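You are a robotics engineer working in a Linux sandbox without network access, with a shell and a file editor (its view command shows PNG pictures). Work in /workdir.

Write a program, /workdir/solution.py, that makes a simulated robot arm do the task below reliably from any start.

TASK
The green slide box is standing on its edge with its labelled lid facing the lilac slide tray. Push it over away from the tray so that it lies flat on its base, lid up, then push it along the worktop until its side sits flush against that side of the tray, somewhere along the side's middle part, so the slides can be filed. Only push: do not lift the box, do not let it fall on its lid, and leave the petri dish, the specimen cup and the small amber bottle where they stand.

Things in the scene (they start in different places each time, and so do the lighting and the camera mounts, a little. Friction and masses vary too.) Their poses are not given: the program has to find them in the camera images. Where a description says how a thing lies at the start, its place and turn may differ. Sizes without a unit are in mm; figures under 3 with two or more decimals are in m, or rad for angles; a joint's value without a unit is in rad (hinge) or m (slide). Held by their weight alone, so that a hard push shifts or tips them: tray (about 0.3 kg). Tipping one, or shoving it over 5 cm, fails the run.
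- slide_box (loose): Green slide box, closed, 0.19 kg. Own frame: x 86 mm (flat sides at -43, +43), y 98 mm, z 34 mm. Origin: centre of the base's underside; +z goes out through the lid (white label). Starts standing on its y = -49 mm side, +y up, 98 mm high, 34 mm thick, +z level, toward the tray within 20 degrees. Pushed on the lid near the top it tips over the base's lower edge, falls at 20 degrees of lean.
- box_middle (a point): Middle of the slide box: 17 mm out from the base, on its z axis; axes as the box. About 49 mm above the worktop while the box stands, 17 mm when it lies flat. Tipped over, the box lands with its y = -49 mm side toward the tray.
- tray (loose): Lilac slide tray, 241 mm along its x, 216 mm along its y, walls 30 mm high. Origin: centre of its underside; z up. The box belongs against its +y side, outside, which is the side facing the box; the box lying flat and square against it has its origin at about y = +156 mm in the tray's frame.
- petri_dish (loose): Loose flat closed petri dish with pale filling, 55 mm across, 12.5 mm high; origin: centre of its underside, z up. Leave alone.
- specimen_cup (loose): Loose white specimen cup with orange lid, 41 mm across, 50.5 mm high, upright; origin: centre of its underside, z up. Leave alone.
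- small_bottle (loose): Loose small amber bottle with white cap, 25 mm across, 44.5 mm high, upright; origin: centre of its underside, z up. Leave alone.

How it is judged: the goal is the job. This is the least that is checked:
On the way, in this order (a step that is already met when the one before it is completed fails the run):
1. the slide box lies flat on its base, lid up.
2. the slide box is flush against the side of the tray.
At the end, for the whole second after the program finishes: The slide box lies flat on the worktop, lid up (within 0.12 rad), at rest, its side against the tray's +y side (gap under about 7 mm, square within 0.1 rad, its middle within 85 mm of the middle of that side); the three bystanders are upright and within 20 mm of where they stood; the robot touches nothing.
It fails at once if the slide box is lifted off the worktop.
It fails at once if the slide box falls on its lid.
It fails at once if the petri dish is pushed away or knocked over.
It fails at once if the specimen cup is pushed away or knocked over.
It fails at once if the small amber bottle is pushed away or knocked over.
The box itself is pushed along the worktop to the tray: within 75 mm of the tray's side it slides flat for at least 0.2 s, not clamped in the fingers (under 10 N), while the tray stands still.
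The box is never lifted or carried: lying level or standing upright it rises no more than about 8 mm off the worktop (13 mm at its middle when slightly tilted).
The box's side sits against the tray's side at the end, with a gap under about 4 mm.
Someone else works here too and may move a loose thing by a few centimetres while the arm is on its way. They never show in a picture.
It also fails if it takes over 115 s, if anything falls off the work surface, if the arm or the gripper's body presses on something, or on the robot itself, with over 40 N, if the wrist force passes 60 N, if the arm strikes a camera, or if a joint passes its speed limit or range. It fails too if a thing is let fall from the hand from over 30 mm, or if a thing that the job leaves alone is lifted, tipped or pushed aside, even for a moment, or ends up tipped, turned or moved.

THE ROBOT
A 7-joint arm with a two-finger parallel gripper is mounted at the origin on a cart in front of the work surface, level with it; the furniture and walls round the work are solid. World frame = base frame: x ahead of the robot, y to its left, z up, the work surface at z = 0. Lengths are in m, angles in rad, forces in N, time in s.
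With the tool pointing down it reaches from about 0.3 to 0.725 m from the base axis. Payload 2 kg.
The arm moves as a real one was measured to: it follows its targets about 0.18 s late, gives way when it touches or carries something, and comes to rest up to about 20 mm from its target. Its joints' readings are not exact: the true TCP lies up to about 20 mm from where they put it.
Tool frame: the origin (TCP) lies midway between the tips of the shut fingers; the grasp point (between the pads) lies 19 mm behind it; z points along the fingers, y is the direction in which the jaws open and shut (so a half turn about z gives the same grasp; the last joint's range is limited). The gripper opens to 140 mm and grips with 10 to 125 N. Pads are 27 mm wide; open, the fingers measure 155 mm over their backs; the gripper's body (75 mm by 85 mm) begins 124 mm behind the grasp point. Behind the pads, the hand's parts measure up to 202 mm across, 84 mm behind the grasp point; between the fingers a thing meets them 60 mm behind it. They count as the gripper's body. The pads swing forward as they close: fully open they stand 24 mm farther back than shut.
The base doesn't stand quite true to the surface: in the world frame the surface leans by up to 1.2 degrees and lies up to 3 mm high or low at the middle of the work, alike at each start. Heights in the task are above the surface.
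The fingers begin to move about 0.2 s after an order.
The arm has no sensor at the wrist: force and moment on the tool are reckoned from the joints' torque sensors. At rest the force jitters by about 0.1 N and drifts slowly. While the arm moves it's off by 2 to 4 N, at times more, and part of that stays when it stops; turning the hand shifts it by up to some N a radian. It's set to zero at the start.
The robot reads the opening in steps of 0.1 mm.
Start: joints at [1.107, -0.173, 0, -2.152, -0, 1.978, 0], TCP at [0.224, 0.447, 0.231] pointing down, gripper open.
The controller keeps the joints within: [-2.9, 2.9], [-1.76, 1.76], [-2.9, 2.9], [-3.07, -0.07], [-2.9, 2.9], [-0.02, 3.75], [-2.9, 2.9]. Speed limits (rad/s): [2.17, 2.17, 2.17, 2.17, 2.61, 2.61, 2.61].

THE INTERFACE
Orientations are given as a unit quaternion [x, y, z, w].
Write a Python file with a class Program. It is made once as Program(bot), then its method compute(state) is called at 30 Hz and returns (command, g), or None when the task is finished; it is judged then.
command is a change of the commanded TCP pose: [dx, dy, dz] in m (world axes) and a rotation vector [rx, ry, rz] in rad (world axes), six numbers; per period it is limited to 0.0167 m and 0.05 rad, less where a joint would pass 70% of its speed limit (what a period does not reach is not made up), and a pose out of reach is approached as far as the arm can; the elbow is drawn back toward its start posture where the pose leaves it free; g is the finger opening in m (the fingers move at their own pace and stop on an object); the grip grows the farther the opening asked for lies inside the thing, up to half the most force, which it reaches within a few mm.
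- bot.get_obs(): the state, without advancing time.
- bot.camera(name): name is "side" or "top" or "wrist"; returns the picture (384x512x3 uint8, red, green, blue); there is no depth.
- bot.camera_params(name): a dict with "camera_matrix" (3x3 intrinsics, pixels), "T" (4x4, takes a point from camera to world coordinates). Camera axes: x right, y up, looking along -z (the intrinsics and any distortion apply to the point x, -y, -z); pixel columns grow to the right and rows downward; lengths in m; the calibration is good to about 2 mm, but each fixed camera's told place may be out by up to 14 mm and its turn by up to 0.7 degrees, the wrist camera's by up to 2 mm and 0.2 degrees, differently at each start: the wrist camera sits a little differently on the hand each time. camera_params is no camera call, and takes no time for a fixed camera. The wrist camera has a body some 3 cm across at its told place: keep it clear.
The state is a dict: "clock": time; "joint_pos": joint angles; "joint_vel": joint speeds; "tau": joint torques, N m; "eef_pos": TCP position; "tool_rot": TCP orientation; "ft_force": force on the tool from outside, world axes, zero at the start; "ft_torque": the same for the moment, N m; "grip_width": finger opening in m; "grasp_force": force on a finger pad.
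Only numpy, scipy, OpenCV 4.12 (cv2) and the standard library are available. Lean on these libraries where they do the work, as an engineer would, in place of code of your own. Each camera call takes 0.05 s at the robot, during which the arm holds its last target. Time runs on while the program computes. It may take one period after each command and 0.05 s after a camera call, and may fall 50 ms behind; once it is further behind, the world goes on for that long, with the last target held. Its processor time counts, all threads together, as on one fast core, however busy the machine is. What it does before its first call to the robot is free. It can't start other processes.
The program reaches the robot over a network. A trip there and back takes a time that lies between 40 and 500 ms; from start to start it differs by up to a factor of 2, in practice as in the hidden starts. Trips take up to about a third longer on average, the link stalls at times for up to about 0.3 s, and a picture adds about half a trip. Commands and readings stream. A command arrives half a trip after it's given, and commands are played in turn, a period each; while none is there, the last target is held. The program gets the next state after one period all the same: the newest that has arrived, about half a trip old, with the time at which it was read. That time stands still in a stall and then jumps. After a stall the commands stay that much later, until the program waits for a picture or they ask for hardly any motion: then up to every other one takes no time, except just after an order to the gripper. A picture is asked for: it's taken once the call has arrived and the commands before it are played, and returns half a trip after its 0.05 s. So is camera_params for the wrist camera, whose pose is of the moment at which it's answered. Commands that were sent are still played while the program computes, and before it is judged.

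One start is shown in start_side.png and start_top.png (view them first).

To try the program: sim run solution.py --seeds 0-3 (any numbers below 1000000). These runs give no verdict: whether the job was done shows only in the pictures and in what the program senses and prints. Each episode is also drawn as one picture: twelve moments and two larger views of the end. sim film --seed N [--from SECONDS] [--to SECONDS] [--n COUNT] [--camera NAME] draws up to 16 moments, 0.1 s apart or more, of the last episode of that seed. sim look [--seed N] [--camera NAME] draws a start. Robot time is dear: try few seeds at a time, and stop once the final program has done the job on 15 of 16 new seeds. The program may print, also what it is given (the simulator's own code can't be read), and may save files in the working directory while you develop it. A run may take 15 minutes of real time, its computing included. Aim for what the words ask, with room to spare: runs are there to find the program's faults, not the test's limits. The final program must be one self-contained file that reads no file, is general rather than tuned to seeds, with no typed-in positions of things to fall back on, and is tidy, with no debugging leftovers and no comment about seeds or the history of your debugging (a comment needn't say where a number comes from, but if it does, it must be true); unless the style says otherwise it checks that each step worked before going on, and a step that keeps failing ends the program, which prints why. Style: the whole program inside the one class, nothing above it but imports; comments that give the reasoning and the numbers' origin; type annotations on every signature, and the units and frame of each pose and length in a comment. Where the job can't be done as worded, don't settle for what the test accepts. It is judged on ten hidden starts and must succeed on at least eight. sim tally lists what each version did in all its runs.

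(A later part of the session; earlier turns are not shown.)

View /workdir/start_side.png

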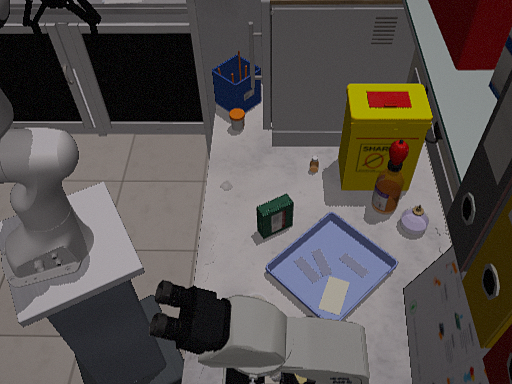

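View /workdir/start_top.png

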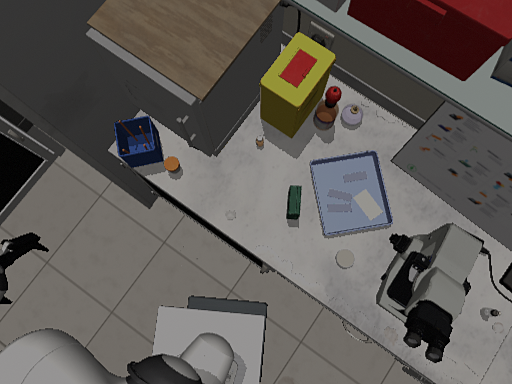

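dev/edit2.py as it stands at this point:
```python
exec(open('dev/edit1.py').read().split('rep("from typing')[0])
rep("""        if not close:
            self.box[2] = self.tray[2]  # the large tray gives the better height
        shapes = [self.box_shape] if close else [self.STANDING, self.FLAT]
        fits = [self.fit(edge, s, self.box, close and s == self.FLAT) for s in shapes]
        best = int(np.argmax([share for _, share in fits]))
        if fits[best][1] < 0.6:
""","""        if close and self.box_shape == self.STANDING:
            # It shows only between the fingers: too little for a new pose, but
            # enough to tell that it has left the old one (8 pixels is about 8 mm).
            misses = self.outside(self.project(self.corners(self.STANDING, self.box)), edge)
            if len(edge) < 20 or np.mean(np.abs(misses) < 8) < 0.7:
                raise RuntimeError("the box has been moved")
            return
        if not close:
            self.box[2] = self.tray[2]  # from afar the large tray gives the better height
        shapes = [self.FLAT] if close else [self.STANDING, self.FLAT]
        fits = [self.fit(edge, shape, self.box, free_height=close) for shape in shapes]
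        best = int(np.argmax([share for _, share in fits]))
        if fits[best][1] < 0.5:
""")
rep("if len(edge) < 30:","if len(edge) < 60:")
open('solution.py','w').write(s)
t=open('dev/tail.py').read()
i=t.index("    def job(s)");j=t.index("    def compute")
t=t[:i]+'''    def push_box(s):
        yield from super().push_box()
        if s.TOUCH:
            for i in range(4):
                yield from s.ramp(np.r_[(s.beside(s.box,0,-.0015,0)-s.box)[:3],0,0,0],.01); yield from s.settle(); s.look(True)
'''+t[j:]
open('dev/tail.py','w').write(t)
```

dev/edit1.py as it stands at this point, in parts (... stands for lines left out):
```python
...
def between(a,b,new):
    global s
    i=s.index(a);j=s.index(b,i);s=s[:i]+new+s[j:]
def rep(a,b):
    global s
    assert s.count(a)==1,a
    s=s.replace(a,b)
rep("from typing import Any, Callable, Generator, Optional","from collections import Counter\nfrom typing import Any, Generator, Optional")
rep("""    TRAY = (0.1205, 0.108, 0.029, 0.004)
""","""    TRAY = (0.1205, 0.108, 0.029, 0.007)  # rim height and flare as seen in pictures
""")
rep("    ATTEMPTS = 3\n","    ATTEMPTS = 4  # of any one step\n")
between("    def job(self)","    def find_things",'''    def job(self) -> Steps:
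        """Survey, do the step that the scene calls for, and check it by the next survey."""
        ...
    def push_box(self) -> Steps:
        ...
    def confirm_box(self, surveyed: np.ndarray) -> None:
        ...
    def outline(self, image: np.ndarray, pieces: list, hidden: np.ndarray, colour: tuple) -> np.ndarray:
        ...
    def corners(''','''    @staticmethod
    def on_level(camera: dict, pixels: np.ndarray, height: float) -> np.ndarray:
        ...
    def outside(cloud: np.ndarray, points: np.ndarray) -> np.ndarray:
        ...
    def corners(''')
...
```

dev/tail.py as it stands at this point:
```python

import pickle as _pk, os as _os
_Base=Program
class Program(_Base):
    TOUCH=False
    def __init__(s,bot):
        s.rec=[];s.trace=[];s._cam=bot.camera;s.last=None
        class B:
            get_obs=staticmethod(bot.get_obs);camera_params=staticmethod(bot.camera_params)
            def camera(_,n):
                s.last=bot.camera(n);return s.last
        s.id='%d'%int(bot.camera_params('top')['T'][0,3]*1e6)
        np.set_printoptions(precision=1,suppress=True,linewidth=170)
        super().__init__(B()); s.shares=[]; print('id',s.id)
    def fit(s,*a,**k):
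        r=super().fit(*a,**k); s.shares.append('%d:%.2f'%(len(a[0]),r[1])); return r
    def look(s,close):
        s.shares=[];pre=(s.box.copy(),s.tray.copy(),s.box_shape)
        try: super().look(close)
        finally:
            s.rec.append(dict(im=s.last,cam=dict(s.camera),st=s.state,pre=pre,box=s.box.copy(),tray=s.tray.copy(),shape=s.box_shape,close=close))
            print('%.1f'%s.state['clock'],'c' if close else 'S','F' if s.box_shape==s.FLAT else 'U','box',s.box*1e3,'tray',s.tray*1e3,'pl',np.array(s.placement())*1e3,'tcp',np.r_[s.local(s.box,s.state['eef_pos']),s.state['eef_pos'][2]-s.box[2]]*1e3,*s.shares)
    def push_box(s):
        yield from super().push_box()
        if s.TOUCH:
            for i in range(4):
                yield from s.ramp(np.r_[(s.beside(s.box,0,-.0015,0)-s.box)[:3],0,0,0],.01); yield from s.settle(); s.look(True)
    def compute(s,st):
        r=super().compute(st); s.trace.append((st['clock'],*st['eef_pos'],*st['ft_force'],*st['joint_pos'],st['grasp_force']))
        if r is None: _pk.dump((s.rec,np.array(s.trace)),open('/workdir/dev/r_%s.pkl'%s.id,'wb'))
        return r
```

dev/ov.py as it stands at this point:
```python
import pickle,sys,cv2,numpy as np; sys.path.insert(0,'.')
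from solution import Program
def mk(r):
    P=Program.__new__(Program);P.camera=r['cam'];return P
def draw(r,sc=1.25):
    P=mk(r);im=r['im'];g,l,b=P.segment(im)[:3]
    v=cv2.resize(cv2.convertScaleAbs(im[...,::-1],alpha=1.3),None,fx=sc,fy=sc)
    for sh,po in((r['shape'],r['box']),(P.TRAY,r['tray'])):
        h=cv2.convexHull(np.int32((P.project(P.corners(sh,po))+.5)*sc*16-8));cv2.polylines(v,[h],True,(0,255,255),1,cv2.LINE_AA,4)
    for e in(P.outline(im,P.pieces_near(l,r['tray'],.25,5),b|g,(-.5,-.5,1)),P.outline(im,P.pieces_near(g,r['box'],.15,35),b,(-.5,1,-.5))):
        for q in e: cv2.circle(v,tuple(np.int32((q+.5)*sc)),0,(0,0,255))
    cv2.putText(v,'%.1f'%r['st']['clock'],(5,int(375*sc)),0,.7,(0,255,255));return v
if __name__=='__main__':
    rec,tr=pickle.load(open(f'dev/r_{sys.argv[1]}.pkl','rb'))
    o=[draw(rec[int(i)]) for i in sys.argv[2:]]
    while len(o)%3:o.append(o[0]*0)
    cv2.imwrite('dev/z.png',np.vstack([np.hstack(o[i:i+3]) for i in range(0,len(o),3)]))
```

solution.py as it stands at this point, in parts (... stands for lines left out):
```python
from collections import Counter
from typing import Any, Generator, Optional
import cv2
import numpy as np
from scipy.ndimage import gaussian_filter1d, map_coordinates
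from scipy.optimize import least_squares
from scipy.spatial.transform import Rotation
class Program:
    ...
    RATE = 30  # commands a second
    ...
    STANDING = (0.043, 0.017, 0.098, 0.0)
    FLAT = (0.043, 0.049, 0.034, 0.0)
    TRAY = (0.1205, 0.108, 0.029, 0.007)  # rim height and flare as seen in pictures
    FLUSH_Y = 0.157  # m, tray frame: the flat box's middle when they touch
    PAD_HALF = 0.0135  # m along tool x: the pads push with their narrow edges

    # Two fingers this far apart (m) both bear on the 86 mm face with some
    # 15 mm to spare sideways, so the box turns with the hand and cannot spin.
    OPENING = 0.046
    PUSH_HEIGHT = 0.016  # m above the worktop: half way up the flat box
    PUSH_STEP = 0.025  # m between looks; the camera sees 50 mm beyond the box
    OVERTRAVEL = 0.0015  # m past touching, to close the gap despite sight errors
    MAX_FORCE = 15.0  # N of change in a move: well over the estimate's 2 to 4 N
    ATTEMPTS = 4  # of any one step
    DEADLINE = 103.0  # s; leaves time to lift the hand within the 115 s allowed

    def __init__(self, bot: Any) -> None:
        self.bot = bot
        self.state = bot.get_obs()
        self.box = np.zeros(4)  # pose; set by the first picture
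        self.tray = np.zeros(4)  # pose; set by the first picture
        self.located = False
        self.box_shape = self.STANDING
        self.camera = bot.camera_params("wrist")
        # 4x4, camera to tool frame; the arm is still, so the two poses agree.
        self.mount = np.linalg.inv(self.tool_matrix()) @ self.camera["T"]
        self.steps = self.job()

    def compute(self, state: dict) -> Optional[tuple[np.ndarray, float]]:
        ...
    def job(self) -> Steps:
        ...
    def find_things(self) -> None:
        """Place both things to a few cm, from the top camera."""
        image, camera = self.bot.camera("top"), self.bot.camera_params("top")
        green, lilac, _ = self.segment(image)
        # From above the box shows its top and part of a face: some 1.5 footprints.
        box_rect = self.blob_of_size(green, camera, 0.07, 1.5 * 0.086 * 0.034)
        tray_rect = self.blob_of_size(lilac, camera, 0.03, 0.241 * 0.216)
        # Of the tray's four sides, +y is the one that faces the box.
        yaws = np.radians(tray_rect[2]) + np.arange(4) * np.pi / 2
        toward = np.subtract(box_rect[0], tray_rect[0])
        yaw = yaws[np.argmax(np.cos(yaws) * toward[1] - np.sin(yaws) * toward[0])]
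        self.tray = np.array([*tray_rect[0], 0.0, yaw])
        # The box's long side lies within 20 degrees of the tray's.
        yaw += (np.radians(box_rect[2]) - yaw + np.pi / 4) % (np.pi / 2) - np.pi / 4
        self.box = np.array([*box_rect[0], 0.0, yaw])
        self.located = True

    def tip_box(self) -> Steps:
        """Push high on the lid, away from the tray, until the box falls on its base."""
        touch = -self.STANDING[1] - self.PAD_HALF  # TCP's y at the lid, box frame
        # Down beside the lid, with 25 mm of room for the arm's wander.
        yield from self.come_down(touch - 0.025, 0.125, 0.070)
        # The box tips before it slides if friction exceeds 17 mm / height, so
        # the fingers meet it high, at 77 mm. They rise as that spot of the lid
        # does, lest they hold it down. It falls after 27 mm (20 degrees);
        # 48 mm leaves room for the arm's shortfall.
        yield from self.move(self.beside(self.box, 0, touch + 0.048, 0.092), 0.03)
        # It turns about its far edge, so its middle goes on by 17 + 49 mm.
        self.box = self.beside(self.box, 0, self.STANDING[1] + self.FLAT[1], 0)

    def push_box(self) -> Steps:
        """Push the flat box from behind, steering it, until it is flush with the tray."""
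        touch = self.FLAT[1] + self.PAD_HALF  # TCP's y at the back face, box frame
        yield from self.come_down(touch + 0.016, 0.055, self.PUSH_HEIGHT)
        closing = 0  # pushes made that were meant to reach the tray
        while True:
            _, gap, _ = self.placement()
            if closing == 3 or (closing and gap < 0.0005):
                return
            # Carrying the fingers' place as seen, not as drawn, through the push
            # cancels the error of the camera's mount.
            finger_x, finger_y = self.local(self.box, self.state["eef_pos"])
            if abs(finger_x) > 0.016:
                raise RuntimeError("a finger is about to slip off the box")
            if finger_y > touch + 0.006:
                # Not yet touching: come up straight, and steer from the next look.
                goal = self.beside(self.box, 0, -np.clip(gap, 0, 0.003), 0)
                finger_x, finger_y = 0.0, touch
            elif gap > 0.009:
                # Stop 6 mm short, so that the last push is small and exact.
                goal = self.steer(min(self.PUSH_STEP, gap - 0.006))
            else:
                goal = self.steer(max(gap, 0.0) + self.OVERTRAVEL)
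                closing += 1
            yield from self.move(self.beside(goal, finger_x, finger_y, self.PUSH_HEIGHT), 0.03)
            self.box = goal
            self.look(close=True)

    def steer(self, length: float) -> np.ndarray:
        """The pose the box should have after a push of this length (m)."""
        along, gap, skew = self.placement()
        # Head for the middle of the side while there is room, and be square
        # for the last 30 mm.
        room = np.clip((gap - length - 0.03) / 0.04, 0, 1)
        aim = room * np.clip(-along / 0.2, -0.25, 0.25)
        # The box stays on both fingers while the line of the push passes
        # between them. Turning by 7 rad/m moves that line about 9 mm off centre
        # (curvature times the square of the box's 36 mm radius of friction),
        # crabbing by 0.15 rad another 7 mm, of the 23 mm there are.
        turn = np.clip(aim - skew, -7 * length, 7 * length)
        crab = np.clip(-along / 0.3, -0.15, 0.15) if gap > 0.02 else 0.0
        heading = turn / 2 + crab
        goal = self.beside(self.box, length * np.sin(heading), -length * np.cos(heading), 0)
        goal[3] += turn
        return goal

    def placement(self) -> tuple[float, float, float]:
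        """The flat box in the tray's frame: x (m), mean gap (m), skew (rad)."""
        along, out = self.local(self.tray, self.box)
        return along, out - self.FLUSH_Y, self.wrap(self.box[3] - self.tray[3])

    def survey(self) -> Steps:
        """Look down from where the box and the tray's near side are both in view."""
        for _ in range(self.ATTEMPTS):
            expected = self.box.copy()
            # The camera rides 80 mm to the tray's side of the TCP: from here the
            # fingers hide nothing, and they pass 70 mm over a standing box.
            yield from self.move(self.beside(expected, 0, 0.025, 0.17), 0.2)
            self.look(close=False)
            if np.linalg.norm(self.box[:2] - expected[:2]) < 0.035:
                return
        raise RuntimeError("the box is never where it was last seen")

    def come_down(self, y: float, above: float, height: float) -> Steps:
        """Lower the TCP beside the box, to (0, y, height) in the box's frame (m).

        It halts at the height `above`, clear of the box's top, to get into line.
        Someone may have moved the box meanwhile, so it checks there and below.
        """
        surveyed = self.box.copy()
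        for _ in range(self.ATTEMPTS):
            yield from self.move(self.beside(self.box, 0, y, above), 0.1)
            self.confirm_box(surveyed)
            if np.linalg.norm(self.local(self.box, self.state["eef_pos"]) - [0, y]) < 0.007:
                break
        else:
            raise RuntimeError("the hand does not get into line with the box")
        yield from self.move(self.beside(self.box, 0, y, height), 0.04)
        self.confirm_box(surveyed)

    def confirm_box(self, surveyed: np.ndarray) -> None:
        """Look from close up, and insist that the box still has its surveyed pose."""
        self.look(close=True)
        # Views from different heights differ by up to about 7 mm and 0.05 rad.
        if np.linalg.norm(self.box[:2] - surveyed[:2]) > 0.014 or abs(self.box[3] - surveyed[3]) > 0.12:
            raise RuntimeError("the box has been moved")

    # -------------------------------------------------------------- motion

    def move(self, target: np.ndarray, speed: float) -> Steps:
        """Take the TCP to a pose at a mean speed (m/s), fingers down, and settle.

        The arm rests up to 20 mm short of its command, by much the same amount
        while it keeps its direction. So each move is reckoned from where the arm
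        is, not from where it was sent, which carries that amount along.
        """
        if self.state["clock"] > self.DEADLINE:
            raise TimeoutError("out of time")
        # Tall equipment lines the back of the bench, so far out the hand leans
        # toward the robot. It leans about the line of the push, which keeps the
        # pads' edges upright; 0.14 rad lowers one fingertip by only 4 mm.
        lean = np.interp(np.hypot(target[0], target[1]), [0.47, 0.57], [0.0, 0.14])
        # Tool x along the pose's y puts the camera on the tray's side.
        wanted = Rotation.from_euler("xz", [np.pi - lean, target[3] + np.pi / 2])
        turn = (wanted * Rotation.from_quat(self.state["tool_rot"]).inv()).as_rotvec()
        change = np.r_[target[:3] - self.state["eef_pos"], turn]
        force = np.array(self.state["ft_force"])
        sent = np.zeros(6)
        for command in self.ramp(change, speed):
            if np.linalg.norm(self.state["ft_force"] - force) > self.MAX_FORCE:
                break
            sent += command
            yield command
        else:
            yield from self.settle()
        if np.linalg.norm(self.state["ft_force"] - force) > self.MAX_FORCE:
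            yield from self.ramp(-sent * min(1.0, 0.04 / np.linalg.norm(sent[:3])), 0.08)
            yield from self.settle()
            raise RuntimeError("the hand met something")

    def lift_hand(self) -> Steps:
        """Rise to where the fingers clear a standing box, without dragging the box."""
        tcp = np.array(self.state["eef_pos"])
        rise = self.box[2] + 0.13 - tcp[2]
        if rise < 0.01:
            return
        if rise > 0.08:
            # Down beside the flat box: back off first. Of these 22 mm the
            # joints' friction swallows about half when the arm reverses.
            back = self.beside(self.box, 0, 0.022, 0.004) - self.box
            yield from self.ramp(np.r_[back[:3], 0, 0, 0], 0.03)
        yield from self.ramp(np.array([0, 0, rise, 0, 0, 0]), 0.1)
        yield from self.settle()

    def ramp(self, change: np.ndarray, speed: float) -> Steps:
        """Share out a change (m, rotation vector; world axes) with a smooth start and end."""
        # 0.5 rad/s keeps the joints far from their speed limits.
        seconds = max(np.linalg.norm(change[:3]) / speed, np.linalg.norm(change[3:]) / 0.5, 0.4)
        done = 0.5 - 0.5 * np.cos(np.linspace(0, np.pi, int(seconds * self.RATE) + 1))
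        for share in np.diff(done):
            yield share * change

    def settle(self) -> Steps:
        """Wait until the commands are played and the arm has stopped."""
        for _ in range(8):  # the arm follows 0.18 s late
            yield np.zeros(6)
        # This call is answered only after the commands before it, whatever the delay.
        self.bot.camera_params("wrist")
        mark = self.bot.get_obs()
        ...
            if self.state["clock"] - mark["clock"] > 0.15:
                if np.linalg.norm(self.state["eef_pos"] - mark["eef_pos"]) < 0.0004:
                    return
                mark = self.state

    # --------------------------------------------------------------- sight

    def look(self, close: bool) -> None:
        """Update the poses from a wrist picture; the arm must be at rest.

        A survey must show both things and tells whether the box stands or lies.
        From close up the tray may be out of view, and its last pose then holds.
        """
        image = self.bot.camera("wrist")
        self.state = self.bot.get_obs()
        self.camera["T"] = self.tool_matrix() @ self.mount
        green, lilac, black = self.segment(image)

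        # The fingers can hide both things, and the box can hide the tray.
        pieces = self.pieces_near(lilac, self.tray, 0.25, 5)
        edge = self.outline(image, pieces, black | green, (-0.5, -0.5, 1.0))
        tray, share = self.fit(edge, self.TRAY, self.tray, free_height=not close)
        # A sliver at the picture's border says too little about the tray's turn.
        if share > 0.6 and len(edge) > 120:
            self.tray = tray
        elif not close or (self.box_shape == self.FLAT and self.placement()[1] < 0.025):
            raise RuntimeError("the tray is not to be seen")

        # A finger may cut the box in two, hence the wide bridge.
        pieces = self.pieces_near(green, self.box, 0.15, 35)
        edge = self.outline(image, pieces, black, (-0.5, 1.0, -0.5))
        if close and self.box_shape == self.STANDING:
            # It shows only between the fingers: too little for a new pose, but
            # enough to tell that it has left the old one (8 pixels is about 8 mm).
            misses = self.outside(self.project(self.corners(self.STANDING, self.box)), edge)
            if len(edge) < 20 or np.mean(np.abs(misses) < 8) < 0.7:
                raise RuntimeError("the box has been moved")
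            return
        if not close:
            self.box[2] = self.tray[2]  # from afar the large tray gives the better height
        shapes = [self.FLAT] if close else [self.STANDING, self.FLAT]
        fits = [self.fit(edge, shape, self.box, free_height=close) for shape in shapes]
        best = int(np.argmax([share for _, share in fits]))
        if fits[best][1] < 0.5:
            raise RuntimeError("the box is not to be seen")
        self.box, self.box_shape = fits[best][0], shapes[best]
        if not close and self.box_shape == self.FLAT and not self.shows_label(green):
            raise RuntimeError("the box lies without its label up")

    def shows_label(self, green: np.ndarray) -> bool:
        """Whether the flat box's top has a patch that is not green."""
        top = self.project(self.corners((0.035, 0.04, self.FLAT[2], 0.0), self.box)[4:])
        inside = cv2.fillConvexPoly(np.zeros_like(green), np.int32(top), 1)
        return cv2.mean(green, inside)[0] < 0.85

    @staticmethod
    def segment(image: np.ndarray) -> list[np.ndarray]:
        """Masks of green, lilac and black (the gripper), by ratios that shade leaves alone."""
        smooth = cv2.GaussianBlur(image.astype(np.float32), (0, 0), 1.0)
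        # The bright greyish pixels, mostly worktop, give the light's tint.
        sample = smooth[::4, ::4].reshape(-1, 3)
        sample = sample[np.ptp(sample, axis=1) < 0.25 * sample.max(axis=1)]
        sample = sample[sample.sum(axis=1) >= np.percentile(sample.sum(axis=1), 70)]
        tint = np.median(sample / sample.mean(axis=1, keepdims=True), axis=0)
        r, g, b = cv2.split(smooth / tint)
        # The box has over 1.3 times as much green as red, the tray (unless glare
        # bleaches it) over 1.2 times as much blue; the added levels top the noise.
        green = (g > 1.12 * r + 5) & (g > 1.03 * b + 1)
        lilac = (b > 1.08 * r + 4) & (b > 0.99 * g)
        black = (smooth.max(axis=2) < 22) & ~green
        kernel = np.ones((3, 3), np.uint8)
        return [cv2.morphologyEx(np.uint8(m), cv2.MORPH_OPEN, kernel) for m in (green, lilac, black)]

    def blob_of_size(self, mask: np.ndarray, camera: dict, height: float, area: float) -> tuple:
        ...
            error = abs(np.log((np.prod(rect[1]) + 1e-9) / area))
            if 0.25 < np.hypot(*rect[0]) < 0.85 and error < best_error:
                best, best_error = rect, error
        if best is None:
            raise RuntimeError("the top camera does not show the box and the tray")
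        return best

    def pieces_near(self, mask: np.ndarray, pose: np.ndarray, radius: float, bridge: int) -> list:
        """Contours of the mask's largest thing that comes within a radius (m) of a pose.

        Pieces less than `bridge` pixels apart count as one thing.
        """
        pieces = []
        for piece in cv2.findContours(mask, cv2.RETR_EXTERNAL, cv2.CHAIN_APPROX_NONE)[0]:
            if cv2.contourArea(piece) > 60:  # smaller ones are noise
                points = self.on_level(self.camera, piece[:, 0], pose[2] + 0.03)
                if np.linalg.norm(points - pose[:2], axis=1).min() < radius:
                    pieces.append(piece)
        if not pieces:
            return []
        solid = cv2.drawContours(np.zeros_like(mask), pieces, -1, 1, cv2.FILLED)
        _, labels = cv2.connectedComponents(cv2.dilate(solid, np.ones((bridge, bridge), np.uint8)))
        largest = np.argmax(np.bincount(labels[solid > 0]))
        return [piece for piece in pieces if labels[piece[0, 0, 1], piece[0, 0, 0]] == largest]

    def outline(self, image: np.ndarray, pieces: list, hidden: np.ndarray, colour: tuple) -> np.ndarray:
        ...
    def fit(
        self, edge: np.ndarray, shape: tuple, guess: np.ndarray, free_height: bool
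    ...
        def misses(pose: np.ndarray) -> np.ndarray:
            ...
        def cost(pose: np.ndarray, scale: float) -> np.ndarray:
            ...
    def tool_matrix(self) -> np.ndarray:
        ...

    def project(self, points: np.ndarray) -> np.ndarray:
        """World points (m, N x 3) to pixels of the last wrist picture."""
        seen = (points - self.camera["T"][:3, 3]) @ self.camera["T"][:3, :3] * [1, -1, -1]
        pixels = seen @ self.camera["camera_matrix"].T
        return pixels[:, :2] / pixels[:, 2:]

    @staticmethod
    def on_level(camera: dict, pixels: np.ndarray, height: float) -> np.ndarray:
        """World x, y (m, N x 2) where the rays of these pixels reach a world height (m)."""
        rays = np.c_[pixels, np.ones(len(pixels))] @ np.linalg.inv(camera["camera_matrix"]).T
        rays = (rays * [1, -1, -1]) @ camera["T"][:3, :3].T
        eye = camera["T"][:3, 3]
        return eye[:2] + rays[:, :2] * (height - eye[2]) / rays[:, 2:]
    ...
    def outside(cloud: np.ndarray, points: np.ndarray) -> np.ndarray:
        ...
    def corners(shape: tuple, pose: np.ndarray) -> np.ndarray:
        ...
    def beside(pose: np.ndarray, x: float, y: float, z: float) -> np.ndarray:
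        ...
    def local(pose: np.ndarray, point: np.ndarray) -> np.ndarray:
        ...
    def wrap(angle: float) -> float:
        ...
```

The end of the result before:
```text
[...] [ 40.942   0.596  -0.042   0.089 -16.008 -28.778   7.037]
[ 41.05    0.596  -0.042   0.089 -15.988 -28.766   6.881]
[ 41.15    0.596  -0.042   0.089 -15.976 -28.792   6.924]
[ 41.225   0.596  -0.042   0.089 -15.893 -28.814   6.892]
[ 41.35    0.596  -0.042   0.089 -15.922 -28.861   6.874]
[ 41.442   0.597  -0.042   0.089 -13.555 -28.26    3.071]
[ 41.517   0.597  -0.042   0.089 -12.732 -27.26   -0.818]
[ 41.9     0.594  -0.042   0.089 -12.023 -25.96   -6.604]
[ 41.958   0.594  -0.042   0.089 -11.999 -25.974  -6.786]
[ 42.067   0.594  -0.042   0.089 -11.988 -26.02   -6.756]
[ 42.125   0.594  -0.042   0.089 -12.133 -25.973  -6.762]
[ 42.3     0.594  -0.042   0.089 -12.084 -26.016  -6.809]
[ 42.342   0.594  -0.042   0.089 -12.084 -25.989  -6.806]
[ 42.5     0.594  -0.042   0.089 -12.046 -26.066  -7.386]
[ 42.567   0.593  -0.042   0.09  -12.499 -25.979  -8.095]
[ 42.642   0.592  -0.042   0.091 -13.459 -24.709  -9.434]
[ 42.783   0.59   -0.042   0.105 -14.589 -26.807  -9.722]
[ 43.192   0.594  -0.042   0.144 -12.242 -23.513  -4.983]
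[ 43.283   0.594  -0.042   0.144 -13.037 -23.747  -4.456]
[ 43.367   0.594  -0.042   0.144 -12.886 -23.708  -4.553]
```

```bash
cd /workdir; sed -i 's/    b,t=res;/    b,t=res;ALL.append((b,t));/; s/^out=\[\]/out=[];ALL=[]/' dev/dist.py; echo "pickle.dump(ALL,open('dev/layouts.pkl','wb'))" >> dev/dist.py; python3 dev/dist.py >/dev/null
cat > dev/clear.py <<'E'
import pickle,numpy as np
from scipy.spatial.transform import Rotation as R
np.set_printoptions(precision=0,suppress=True,linewidth=170)
A=pickle.load(open('dev/layouts.pkl','rb'))
m=np.array([.51,.86]);k=np.array([-.86,.51])
a=np.linspace(0,6.28,16)
pts=[[.06*np.cos(t)*0+.05*.707+.038*np.cos(t),.05*.707+.038*np.sin(t),z] for t in a for z in(-.25,-.3)]
pts+=[[.046*np.cos(t),.046*np.sin(t),z] for t in a for z in(-.15,-.3,-.42)]+[[x,y,z] for x in(-.02,.02) for y,z in((.075,-.11),(.06,-.16),(.035,0))]
pts=np.array(pts)
def world(p,yaw,lean,pitch):
    r=R.from_euler('xyz',[np.pi-lean,-pitch,yaw+np.pi/2]);return r.apply(pts)+p
M0=(world([.588,-.043,.1],-.08,.13,0)[:,:2]@m).max();print('contact plane',M0)
def clr(*a):
    w=world(*a);w=w[w[:,2]<.47];u=M0-w[:,:2]@m;v=w[:,:2]@k+.475
    return np.where((u>0)&(v>0),np.hypot(u,v),np.maximum(u,v)).min()*1e3
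print(world([0,0,0],0,.14,.2).mean(0)*1e3)
for L,P0,P1 in((.14,0,0),(.14,.26,0),(.14,.26,.1),(.18,.3,.1),(.2,.35,.1)):
    out=[]
    for b,t in A:
        b=b+[0,-.008,0];t=t+[0,-.008,0]
        n=np.array([-np.sin(b[2]),np.cos(b[2])]);nt=np.array([-np.sin(t[2]),np.cos(t[2])]);c=b[:2]+.072*n;g=(c-t[:2])@nt-.157
        ln=lambda p:np.interp(np.hypot(*p),[.45,.53],[0,L])
        p=c+.0785*n;r=[clr([*p,.02],b[2],ln(p),P0)]
        for gg in(.07,.03,.022):
            p=t[:2]+nt*(.157+.0625+gg);r.append(clr([*p,.02],t[2],ln(p),np.interp(gg,[.03,.09],[P1,P0])))
        out.append(r)
    out=np.array(out);o=np.argsort(out.min(1))[:7];print(L,P0,P1,[(int(i),out[i].round().tolist()) for i in o])
import glob
for f in glob.glob('dev/r_*.pkl'):
    tr=pickle.load(open(f,'rb'))[1];F=np.linalg.norm(tr[:,4:7],axis=1);print(f,'%.1f %.1f'%(F[tr[:,0]<16].max(),F[tr[:,0]<50].max()))
E
python3 dev/clear.py
```

```text
contact plane 0.3337180973580691
[-21. -38. 268.]
0.14 0 0 [(40, [-33.0, 40.0, 74.0, 81.0]), (12, [-5.0, 45.0, 79.0, 85.0]), (18, [-5.0, 54.0, 88.0, 95.0]), (23, [-4.0, 44.0, 78.0, 84.0]), (21, [3.0, 52.0, 85.0, 92.0]), (7, [36.0, 5.0, 24.0, 31.0]), (11, [11.0, 70.0, 104.0, 111.0])]
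0.14 0.26 0 [(40, [3.0, 74.0, 74.0, 81.0]), (19, [7.0, 44.0, 45.0, 52.0]), (23, [7.0, 77.0, 78.0, 84.0]), (7, [18.0, 22.0, 24.0, 31.0]), (21, [18.0, 88.0, 85.0, 92.0]), (18, [27.0, 88.0, 88.0, 95.0]), (39, [28.0, 88.0, 90.0, 97.0])]
0.14 0.26 0.1 [(40, [3.0, 74.0, 96.0, 103.0]), (19, [7.0, 45.0, 67.0, 74.0]), (23, [7.0, 77.0, 100.0, 106.0]), (7, [18.0, 22.0, 45.0, 52.0]), (21, [18.0, 88.0, 107.0, 114.0]), (18, [27.0, 88.0, 110.0, 117.0]), (39, [28.0, 88.0, 111.0, 118.0])]
0.18 0.3 0.1 [(40, [3.0, 75.0, 101.0, 108.0]), (23, [8.0, 78.0, 105.0, 112.0]), (19, [14.0, 45.0, 72.0, 79.0]), (21, [19.0, 88.0, 111.0, 118.0]), (7, [20.0, 23.0, 51.0, 57.0]), (18, [28.0, 89.0, 115.0, 122.0]), (39, [28.0, 89.0, 117.0, 124.0])]
0.2 0.35 0.1 [(40, [4.0, 75.0, 104.0, 111.0]), (23, [9.0, 78.0, 108.0, 114.0]), (21, [19.0, 89.0, 113.0, 121.0]), (19, [20.0, 46.0, 75.0, 82.0]), (7, [22.0, 23.0, 54.0, 60.0]), (18, [28.0, 89.0, 118.0, 125.0]), (39, [29.0, 89.0, 119.0, 126.0])]
dev/r_226034.pkl 4.0 5.1
dev/r_198577.pkl 4.8 37.7
dev/r_237883.pkl 5.7 5.7
dev/r_215593.pkl 6.3 6.3
```

```bash
cd /workdir; cat > dev/edit3.py <<'E'
exec(open('dev/edit1.py').read().split('rep("from typing')[0])
rep("    PUSH_HEIGHT = 0.016  # m above the worktop: half way up the flat box\n","")
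rep("    MAX_FORCE = 15.0  # N of change in a move: well over the estimate's 2 to 4 N","    MAX_FORCE = 12.0  # N over the free-air reading: three times the estimate's error")
rep("        self.located = False\n","        self.located = False\n        self.free_force = np.zeros(3)  # N, world axes: the reading with the hand in free air\n")
between("    def tip_box","    def steer",'''    def tip_box(self) -> Steps:
        """Push high on the lid, away from the tray, until the box falls on its base."""
        touch = -self.STANDING[1] - self.PAD_HALF  # TCP's y at the lid, box frame
        # Down beside the lid, with 25 mm of room for the arm's wander.
        yield from self.come_down(touch - 0.025, 0.125, 0.070, 0.0)
        # The box tips before it slides if friction exceeds 17 mm / height, so
        # the fingers meet it high, at 77 mm. They rise as that spot of the lid
        # does, lest they hold it down. It falls after 27 mm (20 degrees);
        # 48 mm leaves room for the arm's shortfall.
        yield from self.move(self.beside(self.box, 0, touch + 0.048, 0.092), 0.03)
        # For the survey to confirm: it has turned about its far edge, which
        # takes its middle 17 + 49 mm on.
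        self.box = self.beside(self.box, 0, self.STANDING[1] + self.FLAT[1], 0)
        self.box_shape = self.FLAT

    def push_box(self) -> Steps:
        """Push the flat box from behind, steering it, until it is flush with the tray."""
        touch, height, pitch = self.push_stance(self.box)
        yield from self.come_down(touch + 0.014, 0.06, height, pitch)
        closing = 0  # pushes made that were meant to reach the tray
        while True:
            _, gap, _ = self.placement()
            if closing == 3 or (closing and gap < 0.0005):
                return
            # Carrying the fingers' place as seen, not as drawn, through the push
            # cancels the error of the camera's mount.
            side, slack = self.local(self.box, self.state["eef_pos"]) - [0, touch]
            if abs(side) > 0.016:
                raise RuntimeError("a finger is about to slip off the box")
            if slack > 0.006:
                # Not yet touching: come up straight, and steer from the next look.
                goal = self.beside(self.box, 0, -np.clip(gap, 0, 0.003), 0)
                side, slack = 0.0, 0.0
            elif gap > 0.009:
                # Stop 6 mm short, so that the last push is small and exact.
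                goal = self.steer(min(self.PUSH_STEP, gap - 0.006))
            else:
                goal = self.steer(max(gap, 0.0) + self.OVERTRAVEL)
                closing += 1
            touch, height, pitch = self.push_stance(goal)
            yield from self.move(self.beside(goal, side, touch + slack, height), 0.03, pitch)
            self.box = goal
            self.follow_box()

    def push_stance(self, box: np.ndarray) -> tuple[float, float, float]:
        """For a flat box at a pose: the TCP's y and z (m, box frame), and the hand's pitch."""
        # Far out, a tall cabinet stands just behind where the box lands. Pitching
        # by 0.3 rad takes the wrist, 0.27 m up, 80 mm away from it. The hand
        # rights itself on the way, to see the last gap from the box's side.
        gap = self.local(self.tray, box)[1] - self.FLUSH_Y
        pitch = self.far_out(box) * np.interp(gap, [0.035, 0.085], [0.04, 0.3])
        # The tips go half way up the box. Pitched, the pads' front corners dip,
        # and the pads meet the box's top edge, about 18 mm above the tips.
        return self.FLAT[1] + self.PAD_HALF + 0.018 * pitch, 0.015 + self.PAD_HALF * pitch, pitch

''')
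between("    def survey(self)","    def lift_hand",'''    def survey(self) -> Steps:
        """Look down from where the box and the tray's near side are both in view."""
        for _ in range(self.ATTEMPTS):
            expected, shape = self.box.copy(), self.box_shape
            # The camera rides 80 mm to the tray's side of the TCP and, from this
            # height, sees 250 mm that way. It goes right over a standing box, whose
            # shaded faces show little colour; a flat one must just clear the fingers.
            y = 0.07 if shape == self.STANDING else 0.012
            yield from self.move(self.beside(expected, 0, y, 0.24), 0.2)
            self.free_force = np.array(self.state["ft_force"])
            self.survey_picture()
            if self.box_shape == shape and np.linalg.norm(self.box[:2] - expected[:2]) < 0.03:
                return
        raise RuntimeError("the box is never where it was last seen")

    def come_down(self, y: float, above: float, height: float, pitch: float) -> Steps:
        """Lower the TCP beside the box, to (0, y, height) in the box's frame (m).

        It halts at the height `above`, clear of the box's top, to get into line.
        Someone may have moved the box meanwhile, so it checks there and below.
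        """
        surveyed = self.box.copy()
        for _ in range(self.ATTEMPTS):
            yield from self.move(self.beside(self.box, 0, y, above), 0.12, pitch)
            if self.miss(y) < 0.006:
                self.confirm_box(surveyed)
                if self.miss(y) < 0.008:
                    break
        else:
            raise RuntimeError("the hand does not get into line with the box")
        yield from self.move(self.beside(self.box, 0, y, height), 0.04, pitch)
        self.confirm_box(surveyed)

    def miss(self, y: float) -> float:
        """The TCP's level distance (m) from the point (0, y) of the box's frame."""
        return float(np.linalg.norm(self.local(self.box, self.state["eef_pos"]) - [0, y]))

    def confirm_box(self, surveyed: np.ndarray) -> None:
        """Look from close up, and insist that the box still has its surveyed pose."""
        if self.box_shape == self.STANDING:
            # Only the middle of its top shows between the fingers: too little for
            # a pose, but that patch turns grey if the box has gone.
            _, green, _ = self.picture()
            stayed = self.green_share(green, 0.012, 0.013, self.STANDING[2]) > 0.6
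        else:
            self.follow_box()
            # Views from different heights differ by some mm.
            shift = self.box - surveyed
            stayed = np.linalg.norm(shift[:2]) < 0.018 and abs(shift[3]) < 0.12
        if not stayed:
            raise RuntimeError("the box has been moved")

    # -------------------------------------------------------------- motion

    def move(self, target: np.ndarray, speed: float, pitch: float = 0.0) -> Steps:
        """Take the TCP to a pose at a mean speed (m/s), fingers down, and settle.

        `pitch` (rad) tilts the top of the hand toward the pose's -y. The arm rests
        up to 20 mm short of its command, by much the same amount while it keeps
        its direction. So each move is reckoned from where the arm is, not from
        where it was sent, which carries that amount along.
        """
        if self.state["clock"] > self.DEADLINE:
            raise TimeoutError
        # Far out the hand leans toward the robot, away from the tall equipment. It
        # leans about the line of the push; 0.14 rad lowers a fingertip by only 4 mm.
        lean = 0.14 * self.far_out(target)
        # Tool x along the pose's y puts the camera on the tray's side.
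        wanted = Rotation.from_euler("xyz", [np.pi - lean, -pitch, target[3] + np.pi / 2])
        turn = (wanted * Rotation.from_quat(self.state["tool_rot"]).inv()).as_rotvec()
        sent = np.zeros(6)
        for command in self.ramp(np.r_[target[:3] - self.state["eef_pos"], turn], speed):
            if self.blocked():
                break
            sent += command
            yield command
        else:
            yield from self.settle()
        if self.blocked():
            yield from self.ramp(-sent, max(speed, 0.1))  # back the way it came
            yield from self.settle()
            raise RuntimeError("the hand met something")

    def blocked(self) -> bool:
        """Whether the hand feels more force than the job ever takes."""
        return np.linalg.norm(self.state["ft_force"] - self.free_force) > self.MAX_FORCE

    @staticmethod
    def far_out(pose: np.ndarray) -> float:
        """0 for a pose near the robot, rising to 1 toward the crowded back of the bench."""
        return float(np.interp(np.hypot(pose[0], pose[1]), [0.43, 0.52], [0.0, 1.0]))

''')
between("        if rise > 0.08:","            back = ",'''        if self.box_shape == self.FLAT and rise > 0.08 and self.local(self.box, tcp)[1] < 0.075:
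            # Against the flat box: back off first. Of these 22 mm the joints'
            # friction swallows about half when the arm reverses.
''')
between("    def look(self","    @staticmethod\n    def segment",'''    def picture(self) -> tuple[np.ndarray, np.ndarray, np.ndarray]:
        """A wrist picture with its green and lilac masks; the arm must be at rest."""
        image = self.bot.camera("wrist")
        self.state = self.bot.get_obs()
        self.camera["T"] = self.tool_matrix() @ self.mount
        return image, *self.segment(image)

    def survey_picture(self) -> None:
        """Update both poses from above, and tell whether the box stands or lies."""
        image, green, lilac = self.picture()
        if not self.fit_tray(image, green, lilac, free_height=True):
            raise RuntimeError("the tray is not to be seen")
        self.box[2] = self.tray[2]  # from afar the large tray gives the better height
        self.fit_box(image, green, [self.STANDING, self.FLAT], free_height=False)
        # The label takes about a third of the lid; the base is green all over.
        if self.box_shape == self.FLAT and self.green_share(green, 0.035, 0.04, self.FLAT[2]) > 0.85:
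            raise RuntimeError("the box lies without its label up")

    def follow_box(self) -> None:
        """Update the flat box's pose from close up, and the tray's once it is in view."""
        image, green, lilac = self.picture()
        self.fit_box(image, green, [self.FLAT], free_height=True)
        if not self.fit_tray(image, green, lilac, free_height=False) and self.placement()[1] < 0.025:
            raise RuntimeError("the tray is no longer ahead of the box")

    def fit_box(self, image: np.ndarray, green: np.ndarray, shapes: list, free_height: bool) -> None:
        """Set the box's pose, and its shape to the one of these that fits best."""
        pieces = self.pieces_near(green, self.box, 0.15)
        edge = self.outline(image, pieces, np.zeros_like(green), (-0.5, 1.0, -0.5))
        fits = [self.fit(edge, shape, self.box, free_height) for shape in shapes]
        best = int(np.argmax([share for _, share in fits]))
        if fits[best][1] < 0.5:
            raise RuntimeError("the box is not to be seen")
        self.box, self.box_shape = fits[best][0], shapes[best]

    def fit_tray(self, image: np.ndarray, green: np.ndarray, lilac: np.ndarray, free_height: bool) -> bool:
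        """Set the tray's pose if enough of it shows, and say whether it did."""
        pieces = self.pieces_near(lilac, self.tray, 0.25)
        edge = self.outline(image, pieces, green, (-0.5, -0.5, 1.0))
        pose, share = self.fit(edge, self.TRAY, self.tray, free_height)
        # A sliver at the picture's border says too little about the tray's turn.
        seen = share > 0.6 and len(edge) > 120
        if seen:
            self.tray = pose
        return seen

    def green_share(self, green: np.ndarray, half_x: float, half_y: float, height: float) -> float:
        """How much of a level patch (m, box frame, about the box's middle) shows green."""
        patch = self.project(self.corners((half_x, half_y, height, 0.0), self.box)[4:])
        return cv2.mean(green, cv2.fillConvexPoly(np.zeros_like(green), np.int32(patch.round()), 1))[0]

''')
rep('"""Masks of green, lilac and black (the gripper), by ratios that shade leaves alone."""','"""Masks of green and of lilac, by colour ratios, which shade leaves alone."""')
rep("        black = (smooth.max(axis=2) < 22) & ~green\n","")
rep("for m in (green, lilac, black)]","for m in (green, lilac)]")
rep("green, lilac, _ = self.segment(image)","green, lilac = self.segment(image)")
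rep("radius: float, bridge: int) -> list:","radius: float) -> list:")
rep('''a radius (m) of a pose.

        Pieces less than `bridge` pixels apart count as one thing.
        """''','''a radius (m) of a pose."""''')
rep("        _, labels = cv2.connectedComponents(cv2.dilate(solid, np.ones((bridge, bridge), np.uint8)))","        # Glare can break a thin rim, so pieces a few pixels apart count as one thing.\n        _, labels = cv2.connectedComponents(cv2.dilate(solid, np.ones((7, 7), np.uint8)))")
open('solution.py','w').write(s)
E
python3 dev/edit3.py
cat > dev/tail.py <<'E'

import pickle as _pk
_Base=Program
class Program(_Base):
    TOUCH=False
    def __init__(s,bot):
        s.rec=[];s.trace=[];s.shares=[]
        s.id='%d'%int(bot.camera_params('top')['T'][0,3]*1e6)
        np.set_printoptions(precision=1,suppress=True,linewidth=170)
        super().__init__(bot); print('id',s.id)
    def fit(s,*a,**k):
        r=super().fit(*a,**k); s.shares.append('%d:%.2f'%(len(a[0]),r[1])); return r
    def green_share(s,*a):
        r=super().green_share(*a); s.shares.append('g%.2f'%r); return r
    def picture(s):
        r=super().picture(); s.last=r[0]; return r
    def logged(s,kind,f,*a):
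        s.shares=[];pre=(s.box.copy(),s.tray.copy(),s.box_shape)
        try: f(*a)
        finally:
            s.rec.append(dict(im=s.last,cam=dict(s.camera),st=s.state,pre=pre,box=s.box.copy(),tray=s.tray.copy(),shape=s.box_shape,kind=kind))
            print('%.1f'%s.state['clock'],kind,'F' if s.box_shape==s.FLAT else 'U','box',s.box*1e3,'tray',s.tray*1e3,'pl',np.array(s.placement())*1e3,'tcp',np.r_[s.local(s.box,s.state['eef_pos']),s.state['eef_pos'][2]-s.box[2]]*1e3,*s.shares)
    def survey_picture(s): s.logged('S',super().survey_picture)
    def follow_box(s): s.logged('c',super().follow_box)
    def confirm_box(s,x):
        if s.box_shape==s.STANDING: s.logged('k',super().confirm_box,x)
        else: super().confirm_box(x)
    def push_box(s):
        yield from super().push_box()
        if s.TOUCH:
            for i in range(4):
                yield from s.ramp(np.r_[(s.beside(s.box,0,-.0015,0)-s.box)[:3],0,0,0],.01); yield from s.settle(); s.follow_box()
    def compute(s,st):
        r=super().compute(st); s.trace.append((st['clock'],*st['eef_pos'],*(st['ft_force']-s.free_force),*st['joint_pos'],st['grasp_force']))
        if r is None:
            t=np.array(s.trace); print('maxF %.1f q4min %.2f q7min %.2f grasp %.1f'%(np.linalg.norm(t[:,4:7],axis=1).max(),t[:,10].min(),t[:,13].min(),t[:,14].max()))
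            _pk.dump((s.rec,t),open('/workdir/dev/r_%s.pkl'%s.id,'wb'))
        return r
E
python3 - <<'E'
s=open('/workdir/dev/ov.py').read()
s=s.replace("g,l,b=P.segment(im)[:3]","g,l=P.segment(im)").replace(".25,5),b|g",".25),g").replace(".15,35),b,",".15),g*0,")
open('/workdir/dev/ov.py','w').write(s)
E
cat > dev/chk.py <<'E'
import sys,glob; sys.path.insert(0,'dev')
from ov import *
for f in glob.glob('dev/r_*.pkl'):
    for r in pickle.load(open(f,'rb'))[0]:
        if r.get('close') and r['shape']==Program.STANDING:
            p=mk(r);g,l=p.segment(r['im']);o=[]
            for dx,dy in((0,0),(0,.006),(0,-.006),(0,.02),(0,-.02)):
                p.box=p.beside(r['box'],dx,dy,0);o.append(round(p.green_share(g,.012,.013,.098),2))
            print(f,(p.local(r['box'],r['st']['eef_pos'])*1e3).round(),o)
E
python3 dev/chk.py
```

```text
dev/r_226034.pkl [ -2. -52.] [1.0, 0.91, 0.99, 0.41, 0.49]
dev/r_226034.pkl [  3. -59.] [1.0, 0.89, 1.0, 0.38, 0.6]
dev/r_198577.pkl [  1. -52.] [1.0, 0.86, 1.0, 0.35, 0.56]
dev/r_198577.pkl [  6. -55.] [1.0, 0.89, 1.0, 0.38, 0.6]
dev/r_237883.pkl [  0. -54.] [1.0, 0.91, 1.0, 0.41, 0.52]
dev/r_237883.pkl [-10. -46.] [1.0, 0.88, 1.0, 0.38, 0.52]
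dev/r_237883.pkl [ -1. -54.] [1.0, 0.88, 1.0, 0.36, 0.52]
dev/r_237883.pkl [  3. -61.] [0.97, 0.83, 1.0, 0.32, 0.59]
dev/r_237883.pkl [-10. -48.] [1.0, 0.85, 0.99, 0.34, 0.48]
dev/r_237883.pkl [ -4. -55.] [1.0, 0.87, 1.0, 0.35, 0.54]
dev/r_237883.pkl [  3. -61.] [0.97, 0.8, 1.0, 0.29, 0.61]
dev/r_237883.pkl [ -7. -46.] [1.0, 0.87, 0.99, 0.36, 0.51]
dev/r_237883.pkl [ -3. -55.] [1.0, 0.86, 1.0, 0.35, 0.55]
dev/r_237883.pkl [  2. -62.] [0.94, 0.78, 0.99, 0.27, 0.6]
dev/r_215593.pkl [  1. -54.] [1.0, 0.86, 0.92, 0.36, 0.38]
dev/r_215593.pkl [-14. -49.] [0.98, 0.84, 0.86, 0.36, 0.36]
dev/r_215593.pkl [-14. -49.] [1.0, 0.87, 0.86, 0.37, 0.34]
dev/r_215593.pkl [-14. -50.] [0.99, 0.85, 0.89, 0.34, 0.38]
```

```bash
cd /workdir; sed -i 's/self.STANDING\[2\]) > 0.6$/self.STANDING[2]) > 0.7/' solution.py; cat solution.py dev/tail.py | sed 's/TOUCH=False/TOUCH=True/' > dev/d.py; sim run dev/d.py --seeds 40,15,20
```

```text
seed 40: ran (51.87 s, 0.28 s of it while the program computed)
  peaks (forces smoothed over 0.04 s; joint_speed as a share of its limit): {'wrist_N': 2.65, 'joint_speed': 0.3}
  printed:
    id 198577
    5.1 S U box [ 587.3 -160.1    7.  -114.6] tray [ 596.7 -379.8    7.     2.1] pl [  -9.    62.8 -116.7] tcp [-33.   63.8 229.8] 268:0.99 165:1.00 165:0.40
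    7.8 k U box [ 587.3 -160.1    7.  -114.6] tray [ 596.7 -379.8    7.     2.1] pl [  -9.    62.8 -116.7] tcp [  0.  -52.2 123.9] g1.00
    10.3 k U box [ 587.3 -160.1    7.  -114.6] tray [ 596.7 -379.8    7.     2.1] pl [  -9.    62.8 -116.7] tcp [  6.3 -55.   72.5] g1.00
    16.9 S F box [ 596.9  -90.6    7.  -101.7] tray [ 596.5 -381.2    7.     0.2] pl [   0.5  133.7 -101.9] tcp [ -2.9  12.1 241.5] 242:0.99 212:0.23 212:1.00 g0.47
    20.9 c F box [593.6 -85.9   2.2 -94.9] tray [ 596.5 -381.2    7.     0.2] pl [ -2.9 138.3 -95.1] tcp [ 5.8 78.4 66.7] 437:0.95 0:0.00
    23.4 c F box [593.6 -85.1   3.2 -92.4] tray [ 596.5 -381.2    7.     0.2] pl [ -2.9 139.1 -92.6] tcp [-0.1 81.6 18.2] 529:0.95 0:0.00
    25.2 c F box [593.2 -87.3   3.  -96.8] tray [ 596.5 -381.2    7.     0.2] pl [ -3.3 136.9 -97. ] tcp [ 1.  66.5 18.5] 498:0.95 0:0.00
    27.2 c F box [ 591.5 -112.3    2.7    2.6] tray [ 596.5 -381.2    7.     0.2] pl [ -5.  111.9   2.4] tcp [ 1.4 66.3 19. ] 494:0.95 0:0.00
    29.2 c F box [ 593.  -134.5    2.3   22.7] tray [ 596.5 -381.2    7.     0.2] pl [-3.4 89.7 22.5] tcp [ 1.2 66.1 19.6] 493:0.95 0:0.00
    31.4 c F box [ 592.8 -155.4    2.    52.6] tray [ 596.5 -381.2    7.     0.2] pl [-3.7 68.8 52.4] tcp [ 1.1 64.8 17.9] 493:0.96 0:0.00
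    33.7 c F box [ 599.8 -182.9    2.8    7.6] tray [ 594.3 -375.8    7.     8.9] pl [ 7.2 35.8 -1.4] tcp [ 1.4 62.8 13.2] 486:0.95 392:0.88
    35.9 c F box [ 598.  -206.7    3.    10. ] tray [ 597.8 -375.9    6.9   10.9] pl [ 2.1 12.2 -0.9] tcp [ 1.3 61.8 13.6] 479:0.95 457:0.80
    37.6 c F box [ 595.8 -214.6    3.1   -2.2] tray [ 597.8 -376.1    6.9   11.3] pl [ -0.2   4.5 -13.5] tcp [ 1.3 61.9 13.7] 479:0.96 475:0.78
    39.1 c F box [ 594.  -221.7    2.8   -3.9] tray [ 597.7 -376.6    6.9   10.7] pl [ -2.1  -2.1 -14.6] tcp [ 1.5 61.7 14.8] 475:0.95 364:0.69
    40.7 c F box [ 594.  -221.7    2.8   -4.4] tray [ 597.7 -376.6    6.9   10.8] pl [ -2.1  -2.1 -15.2] tcp [ 1.5 61.7 14.8] 475:0.95 364:0.69
    42.2 c F box [ 593.9 -222.1    2.8   -2.3] tray [ 597.7 -376.9    6.8   10.1] pl [ -2.2  -2.2 -12.4] tcp [ 1.5 61.7 14.8] 475:0.95 365:0.69
    43.8 c F box [ 593.9 -223.8    3.     4.1] tray [ 597.6 -378.1    6.8    6.5] pl [-2.7 -2.6 -2.4] tcp [ 1.6 62.  14.7] 477:0.96 366:0.69
    45.4 c F box [ 593.7 -224.9    2.8    7.1] tray [ 597.3 -379.3    6.8    5.7] pl [-2.8 -2.7  1.3] tcp [ 1.7 62.  14.8] 477:0.95 366:0.69
    50.4 S F box [ 593.5 -230.5    6.    -0.1] tray [ 594.2 -386.     6.     0.8] pl [-0.6 -1.6 -0.8] tcp [ -1.3  17.5 240.2] 356:0.99 212:0.24 212:1.00 g0.47
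    Done: the box lies lid up against the tray: gap -1.6 mm, skew -0.001 rad, -1 mm off the middle
    maxF 4.0 q4min -2.37 q7min -2.20 grasp 0.5
seed 15: ran (49.98 s, 0.33 s of it while the program computed)
  peaks (forces smoothed over 0.04 s; joint_speed as a share of its limit): {'wrist_N': 2.47, 'joint_speed': 0.45}
  printed:
    id 215593
    5.4 S U box [470.7 -73.7   6.  465.3] tray [ 543.9 -269.6    6.   250.8] pl [-22.3  51.  214.5] tcp [ -7.9  90.4 230.5] 238:0.99 172:0.99 172:0.40
    8.5 k U box [470.7 -73.7   6.  465.3] tray [ 543.9 -269.6    6.   250.8] pl [-22.3  51.  214.5] tcp [  0.5 -52.3 125.4] g0.99
    11.3 k U box [470.7 -73.7   6.  465.3] tray [ 543.9 -269.6    6.   250.8] pl [-22.3  51.  214.5] tcp [  3.4 -58.7  72.2] g0.99
    17.9 S F box [436.4 -11.8   7.8 505. ] tray [ 543.5 -270.3    7.8  251.8] pl [-39.3 120.  253.2] tcp [  3.6   9.  240.1] 254:0.99 212:0.20 212:1.00 g0.46
    22.0 c F box [435.4  -5.9   5.5 509.6] tray [ 543.5 -270.3    7.8  251.8] pl [-38.8 125.9 257.8] tcp [-1.  71.3 63.2] 392:0.94 0:0.00
    24.4 c F box [435.   -4.9   5.3 511.5] tray [ 543.5 -270.3    7.8  251.8] pl [-38.9 127.1 259.7] tcp [-0.2 76.2 15. ] 492:0.92 0:0.00
    26.1 c F box [435.   -5.1   5.2 512.2] tray [ 543.5 -270.3    7.8  251.8] pl [-39.  126.8 260.4] tcp [-3.  66.3 15. ] 482:0.93 0:0.00
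    28.1 c F box [452.  -21.8   5.2 446.3] tray [ 543.5 -270.3    7.8  251.8] pl [-26.6 106.5 194.4] tcp [-0.5 62.3 13.9] 483:0.94 0:0.00
    30.0 c F box [464.2 -45.3   4.7 380.6] tray [ 543.5 -270.3    7.8  251.8] pl [-20.8  80.6 128.7] tcp [-0.6 63.4 16.7] 482:0.93 0:0.00
    32.0 c F box [467.9 -64.8   4.4 341. ] tray [ 543.5 -270.3    7.8  251.8] pl [-22.   60.8  89.1] tcp [-0.8 63.2 18.2] 479:0.94 0:0.00
    34.0 c F box [483.1 -86.1   4.8 265. ] tray [ 544.8 -264.6    7.8  260.8] pl [-13.6  31.4   4.2] tcp [-0.  61.9 16.9] 475:0.96 393:0.86
    36.0 c F box [ 487.7 -109.9    5.   233.8] tray [ 544.9 -264.3    7.8  263. ] pl [-15.2   7.  -29.3] tcp [ 0.2 61.9 15. ] 479:0.96 462:0.92
    37.9 c F box [ 488.1 -120.8    4.8  267.1] tray [ 545.2 -265.3    7.8  265.5] pl [-17.2  -2.6   1.6] tcp [ 0.2 61.8 15. ] 476:0.96 361:0.91
    39.4 c F box [ 488.1 -120.9    4.8  267.1] tray [ 545.2 -265.3    7.7  265.4] pl [-17.2  -2.6   1.7] tcp [ 0.2 61.8 15. ] 475:0.96 361:0.91
    40.9 c F box [ 488.1 -121.8    4.8  269.5] tray [ 545.4 -266.2    7.7  267.3] pl [-17.2  -2.6   2.2] tcp [ 0.2 61.8 15. ] 475:0.96 361:0.91
    42.4 c F box [ 488.  -123.1    4.8  270.9] tray [ 545.6 -267.4    7.6  269.7] pl [-17.1  -2.6   1.2] tcp [ 0.2 61.8 14.9] 476:0.96 360:0.91
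    43.9 c F box [ 487.9 -124.4    4.9  272.5] tray [ 545.7 -268.6    7.6  271.4] pl [-17.1  -2.6   1.1] tcp [ 0.2 61.8 14.9] 476:0.96 361:0.91
    48.5 S F box [ 487.6 -129.6    7.6  267.4] tray [ 544.  -275.4    7.7  266.7] pl [-15.9  -1.5   0.7] tcp [  2.   16.3 241.3] 355:1.00 210:0.22 210:1.00 g0.44
    Done: the box lies lid up against the tray: gap -1.5 mm, skew 0.001 rad, -16 mm off the middle
    maxF 4.9 q4min -2.71 q7min -2.43 grasp 0.7
seed 20: ran (52.29 s, 0.28 s of it while the program computed)
  peaks (forces smoothed over 0.04 s; joint_speed as a share of its limit): {'wrist_N': 2.42, 'joint_speed': 0.45}
  printed:
    id 237883
    6.1 S U box [ 408.6 -197.     5.9  507.6] tray [ 455.3 -379.6    5.9  163.1] pl [-16.3  30.8 344.5] tcp [-16.   78.4 232.1] 277:0.99 169:0.99 169:0.41
    9.3 k U box [ 408.6 -197.     5.9  507.6] tray [ 455.3 -379.6    5.9  163.1] pl [-16.3  30.8 344.5] tcp [  0.8 -52.5 123.5] g1.00
    11.9 k U box [ 408.6 -197.     5.9  507.6] tray [ 455.3 -379.6    5.9  163.1] pl [-16.3  30.8 344.5] tcp [  1.6 -59.3  73. ] g0.93
    19.3 S F box [ 374.4 -138.     7.6  531.8] tray [ 455.  -379.     7.6  165. ] pl [-39.9  93.9 366.8] tcp [  1.8  10.3 241.8] 281:0.99 211:0.24 211:1.00 g0.46
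    23.5 c F box [ 375.4 -131.6    3.7  534.6] tray [ 455.  -379.     7.6  165. ] pl [-38.  100.1 369.7] tcp [-3.1 71.4 64.8] 387:1.00 42:0.00
    26.1 c F box [ 375.5 -130.2    3.7  537. ] tray [ 455.  -379.     7.6  165. ] pl [-37.6 101.5 372. ] tcp [-0.7 75.6 13.9] 492:1.00 0:0.00
    28.2 c F box [ 375.4 -130.4    3.7  536.5] tray [ 455.  -379.     7.6  165. ] pl [-37.7 101.2 371.6] tcp [ 1.9 68.3 14.1] 484:1.00 0:0.00
    30.7 c F box [ 386.3 -143.9    3.3  375.7] tray [ 455.  -379.     7.6  165. ] pl [-29.2  86.1 210.8] tcp [ 5.4 61.2 14.9] 476:1.00 0:0.00
    32.9 c F box [ 400.2 -166.3    3.3  280.4] tray [ 462.8 -370.6    7.6  168.6] pl [-27.4  54.9 111.8] tcp [ 5.8 61.1 14.3] 474:1.00 169:0.91
    35.2 c F box [ 410.2 -192.1    3.3  173.2] tray [ 457.5 -372.3    7.5  172.8] pl [-15.7  28.6   0.4] tcp [ 5.8 61.5 14.5] 476:1.00 400:0.81
    37.3 c F box [ 412.8 -217.2    3.4  145.8] tray [ 457.2 -372.1    7.5  174.2] pl [-16.8   3.2 -28.4] tcp [ 5.7 61.5 14.8] 475:1.00 413:0.78
    39.1 c F box [ 413.2 -222.     3.   174.8] tray [ 459.7 -372.     7.5  174.7] pl [-19.7  -1.2   0.2] tcp [ 6.  61.5 15.6] 473:1.00 358:0.71
    41.0 c F box [ 413.4 -223.5    2.8  174.7] tray [ 459.7 -372.1    7.5  175.5] pl [-19.7  -2.6  -0.8] tcp [ 5.9 61.4 15.7] 472:1.00 363:0.71
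    42.7 c F box [ 413.3 -223.8    2.8  175.3] tray [ 459.7 -372.3    7.5  175.9] pl [-19.7  -2.7  -0.6] tcp [ 6.  61.5 15.8] 473:1.00 363:0.70
    44.4 c F box [ 413.2 -225.6    2.8  175.8] tray [ 459.8 -374.1    7.4  177.4] pl [-19.7  -2.6  -1.6] tcp [ 5.9 61.4 15.8] 473:0.99 363:0.71
    46.1 c F box [ 413.3 -227.1    2.8  175.6] tray [ 459.8 -374.1    7.4  177.4] pl [-19.9  -4.1  -1.8] tcp [ 5.9 61.4 15.8] 471:0.98 363:0.54
    pushing, attempt 1: the tray is no longer ahead of the box
    50.7 S F box [ 411.6 -232.2    7.2  162. ] tray [ 455.  -382.9    7.2  170.5] pl [-17.1  -1.2  -8.4] tcp [  5.2  19.8 239.6] 350:0.99 212:0.19 212:1.00 g0.45
    Done: the box lies lid up against the tray: gap -1.2 mm, skew -0.008 rad, -17 mm off the middle
    maxF 5.6 q4min -2.90 q7min -2.74 grasp 0.8
seed 15 drawn, picture: /workdir/pics/film_11_15.png
seed 20 drawn, picture: /workdir/pics/film_11_20.png
seed 40 drawn, picture: /workdir/pics/film_11_40.png
3 run
```

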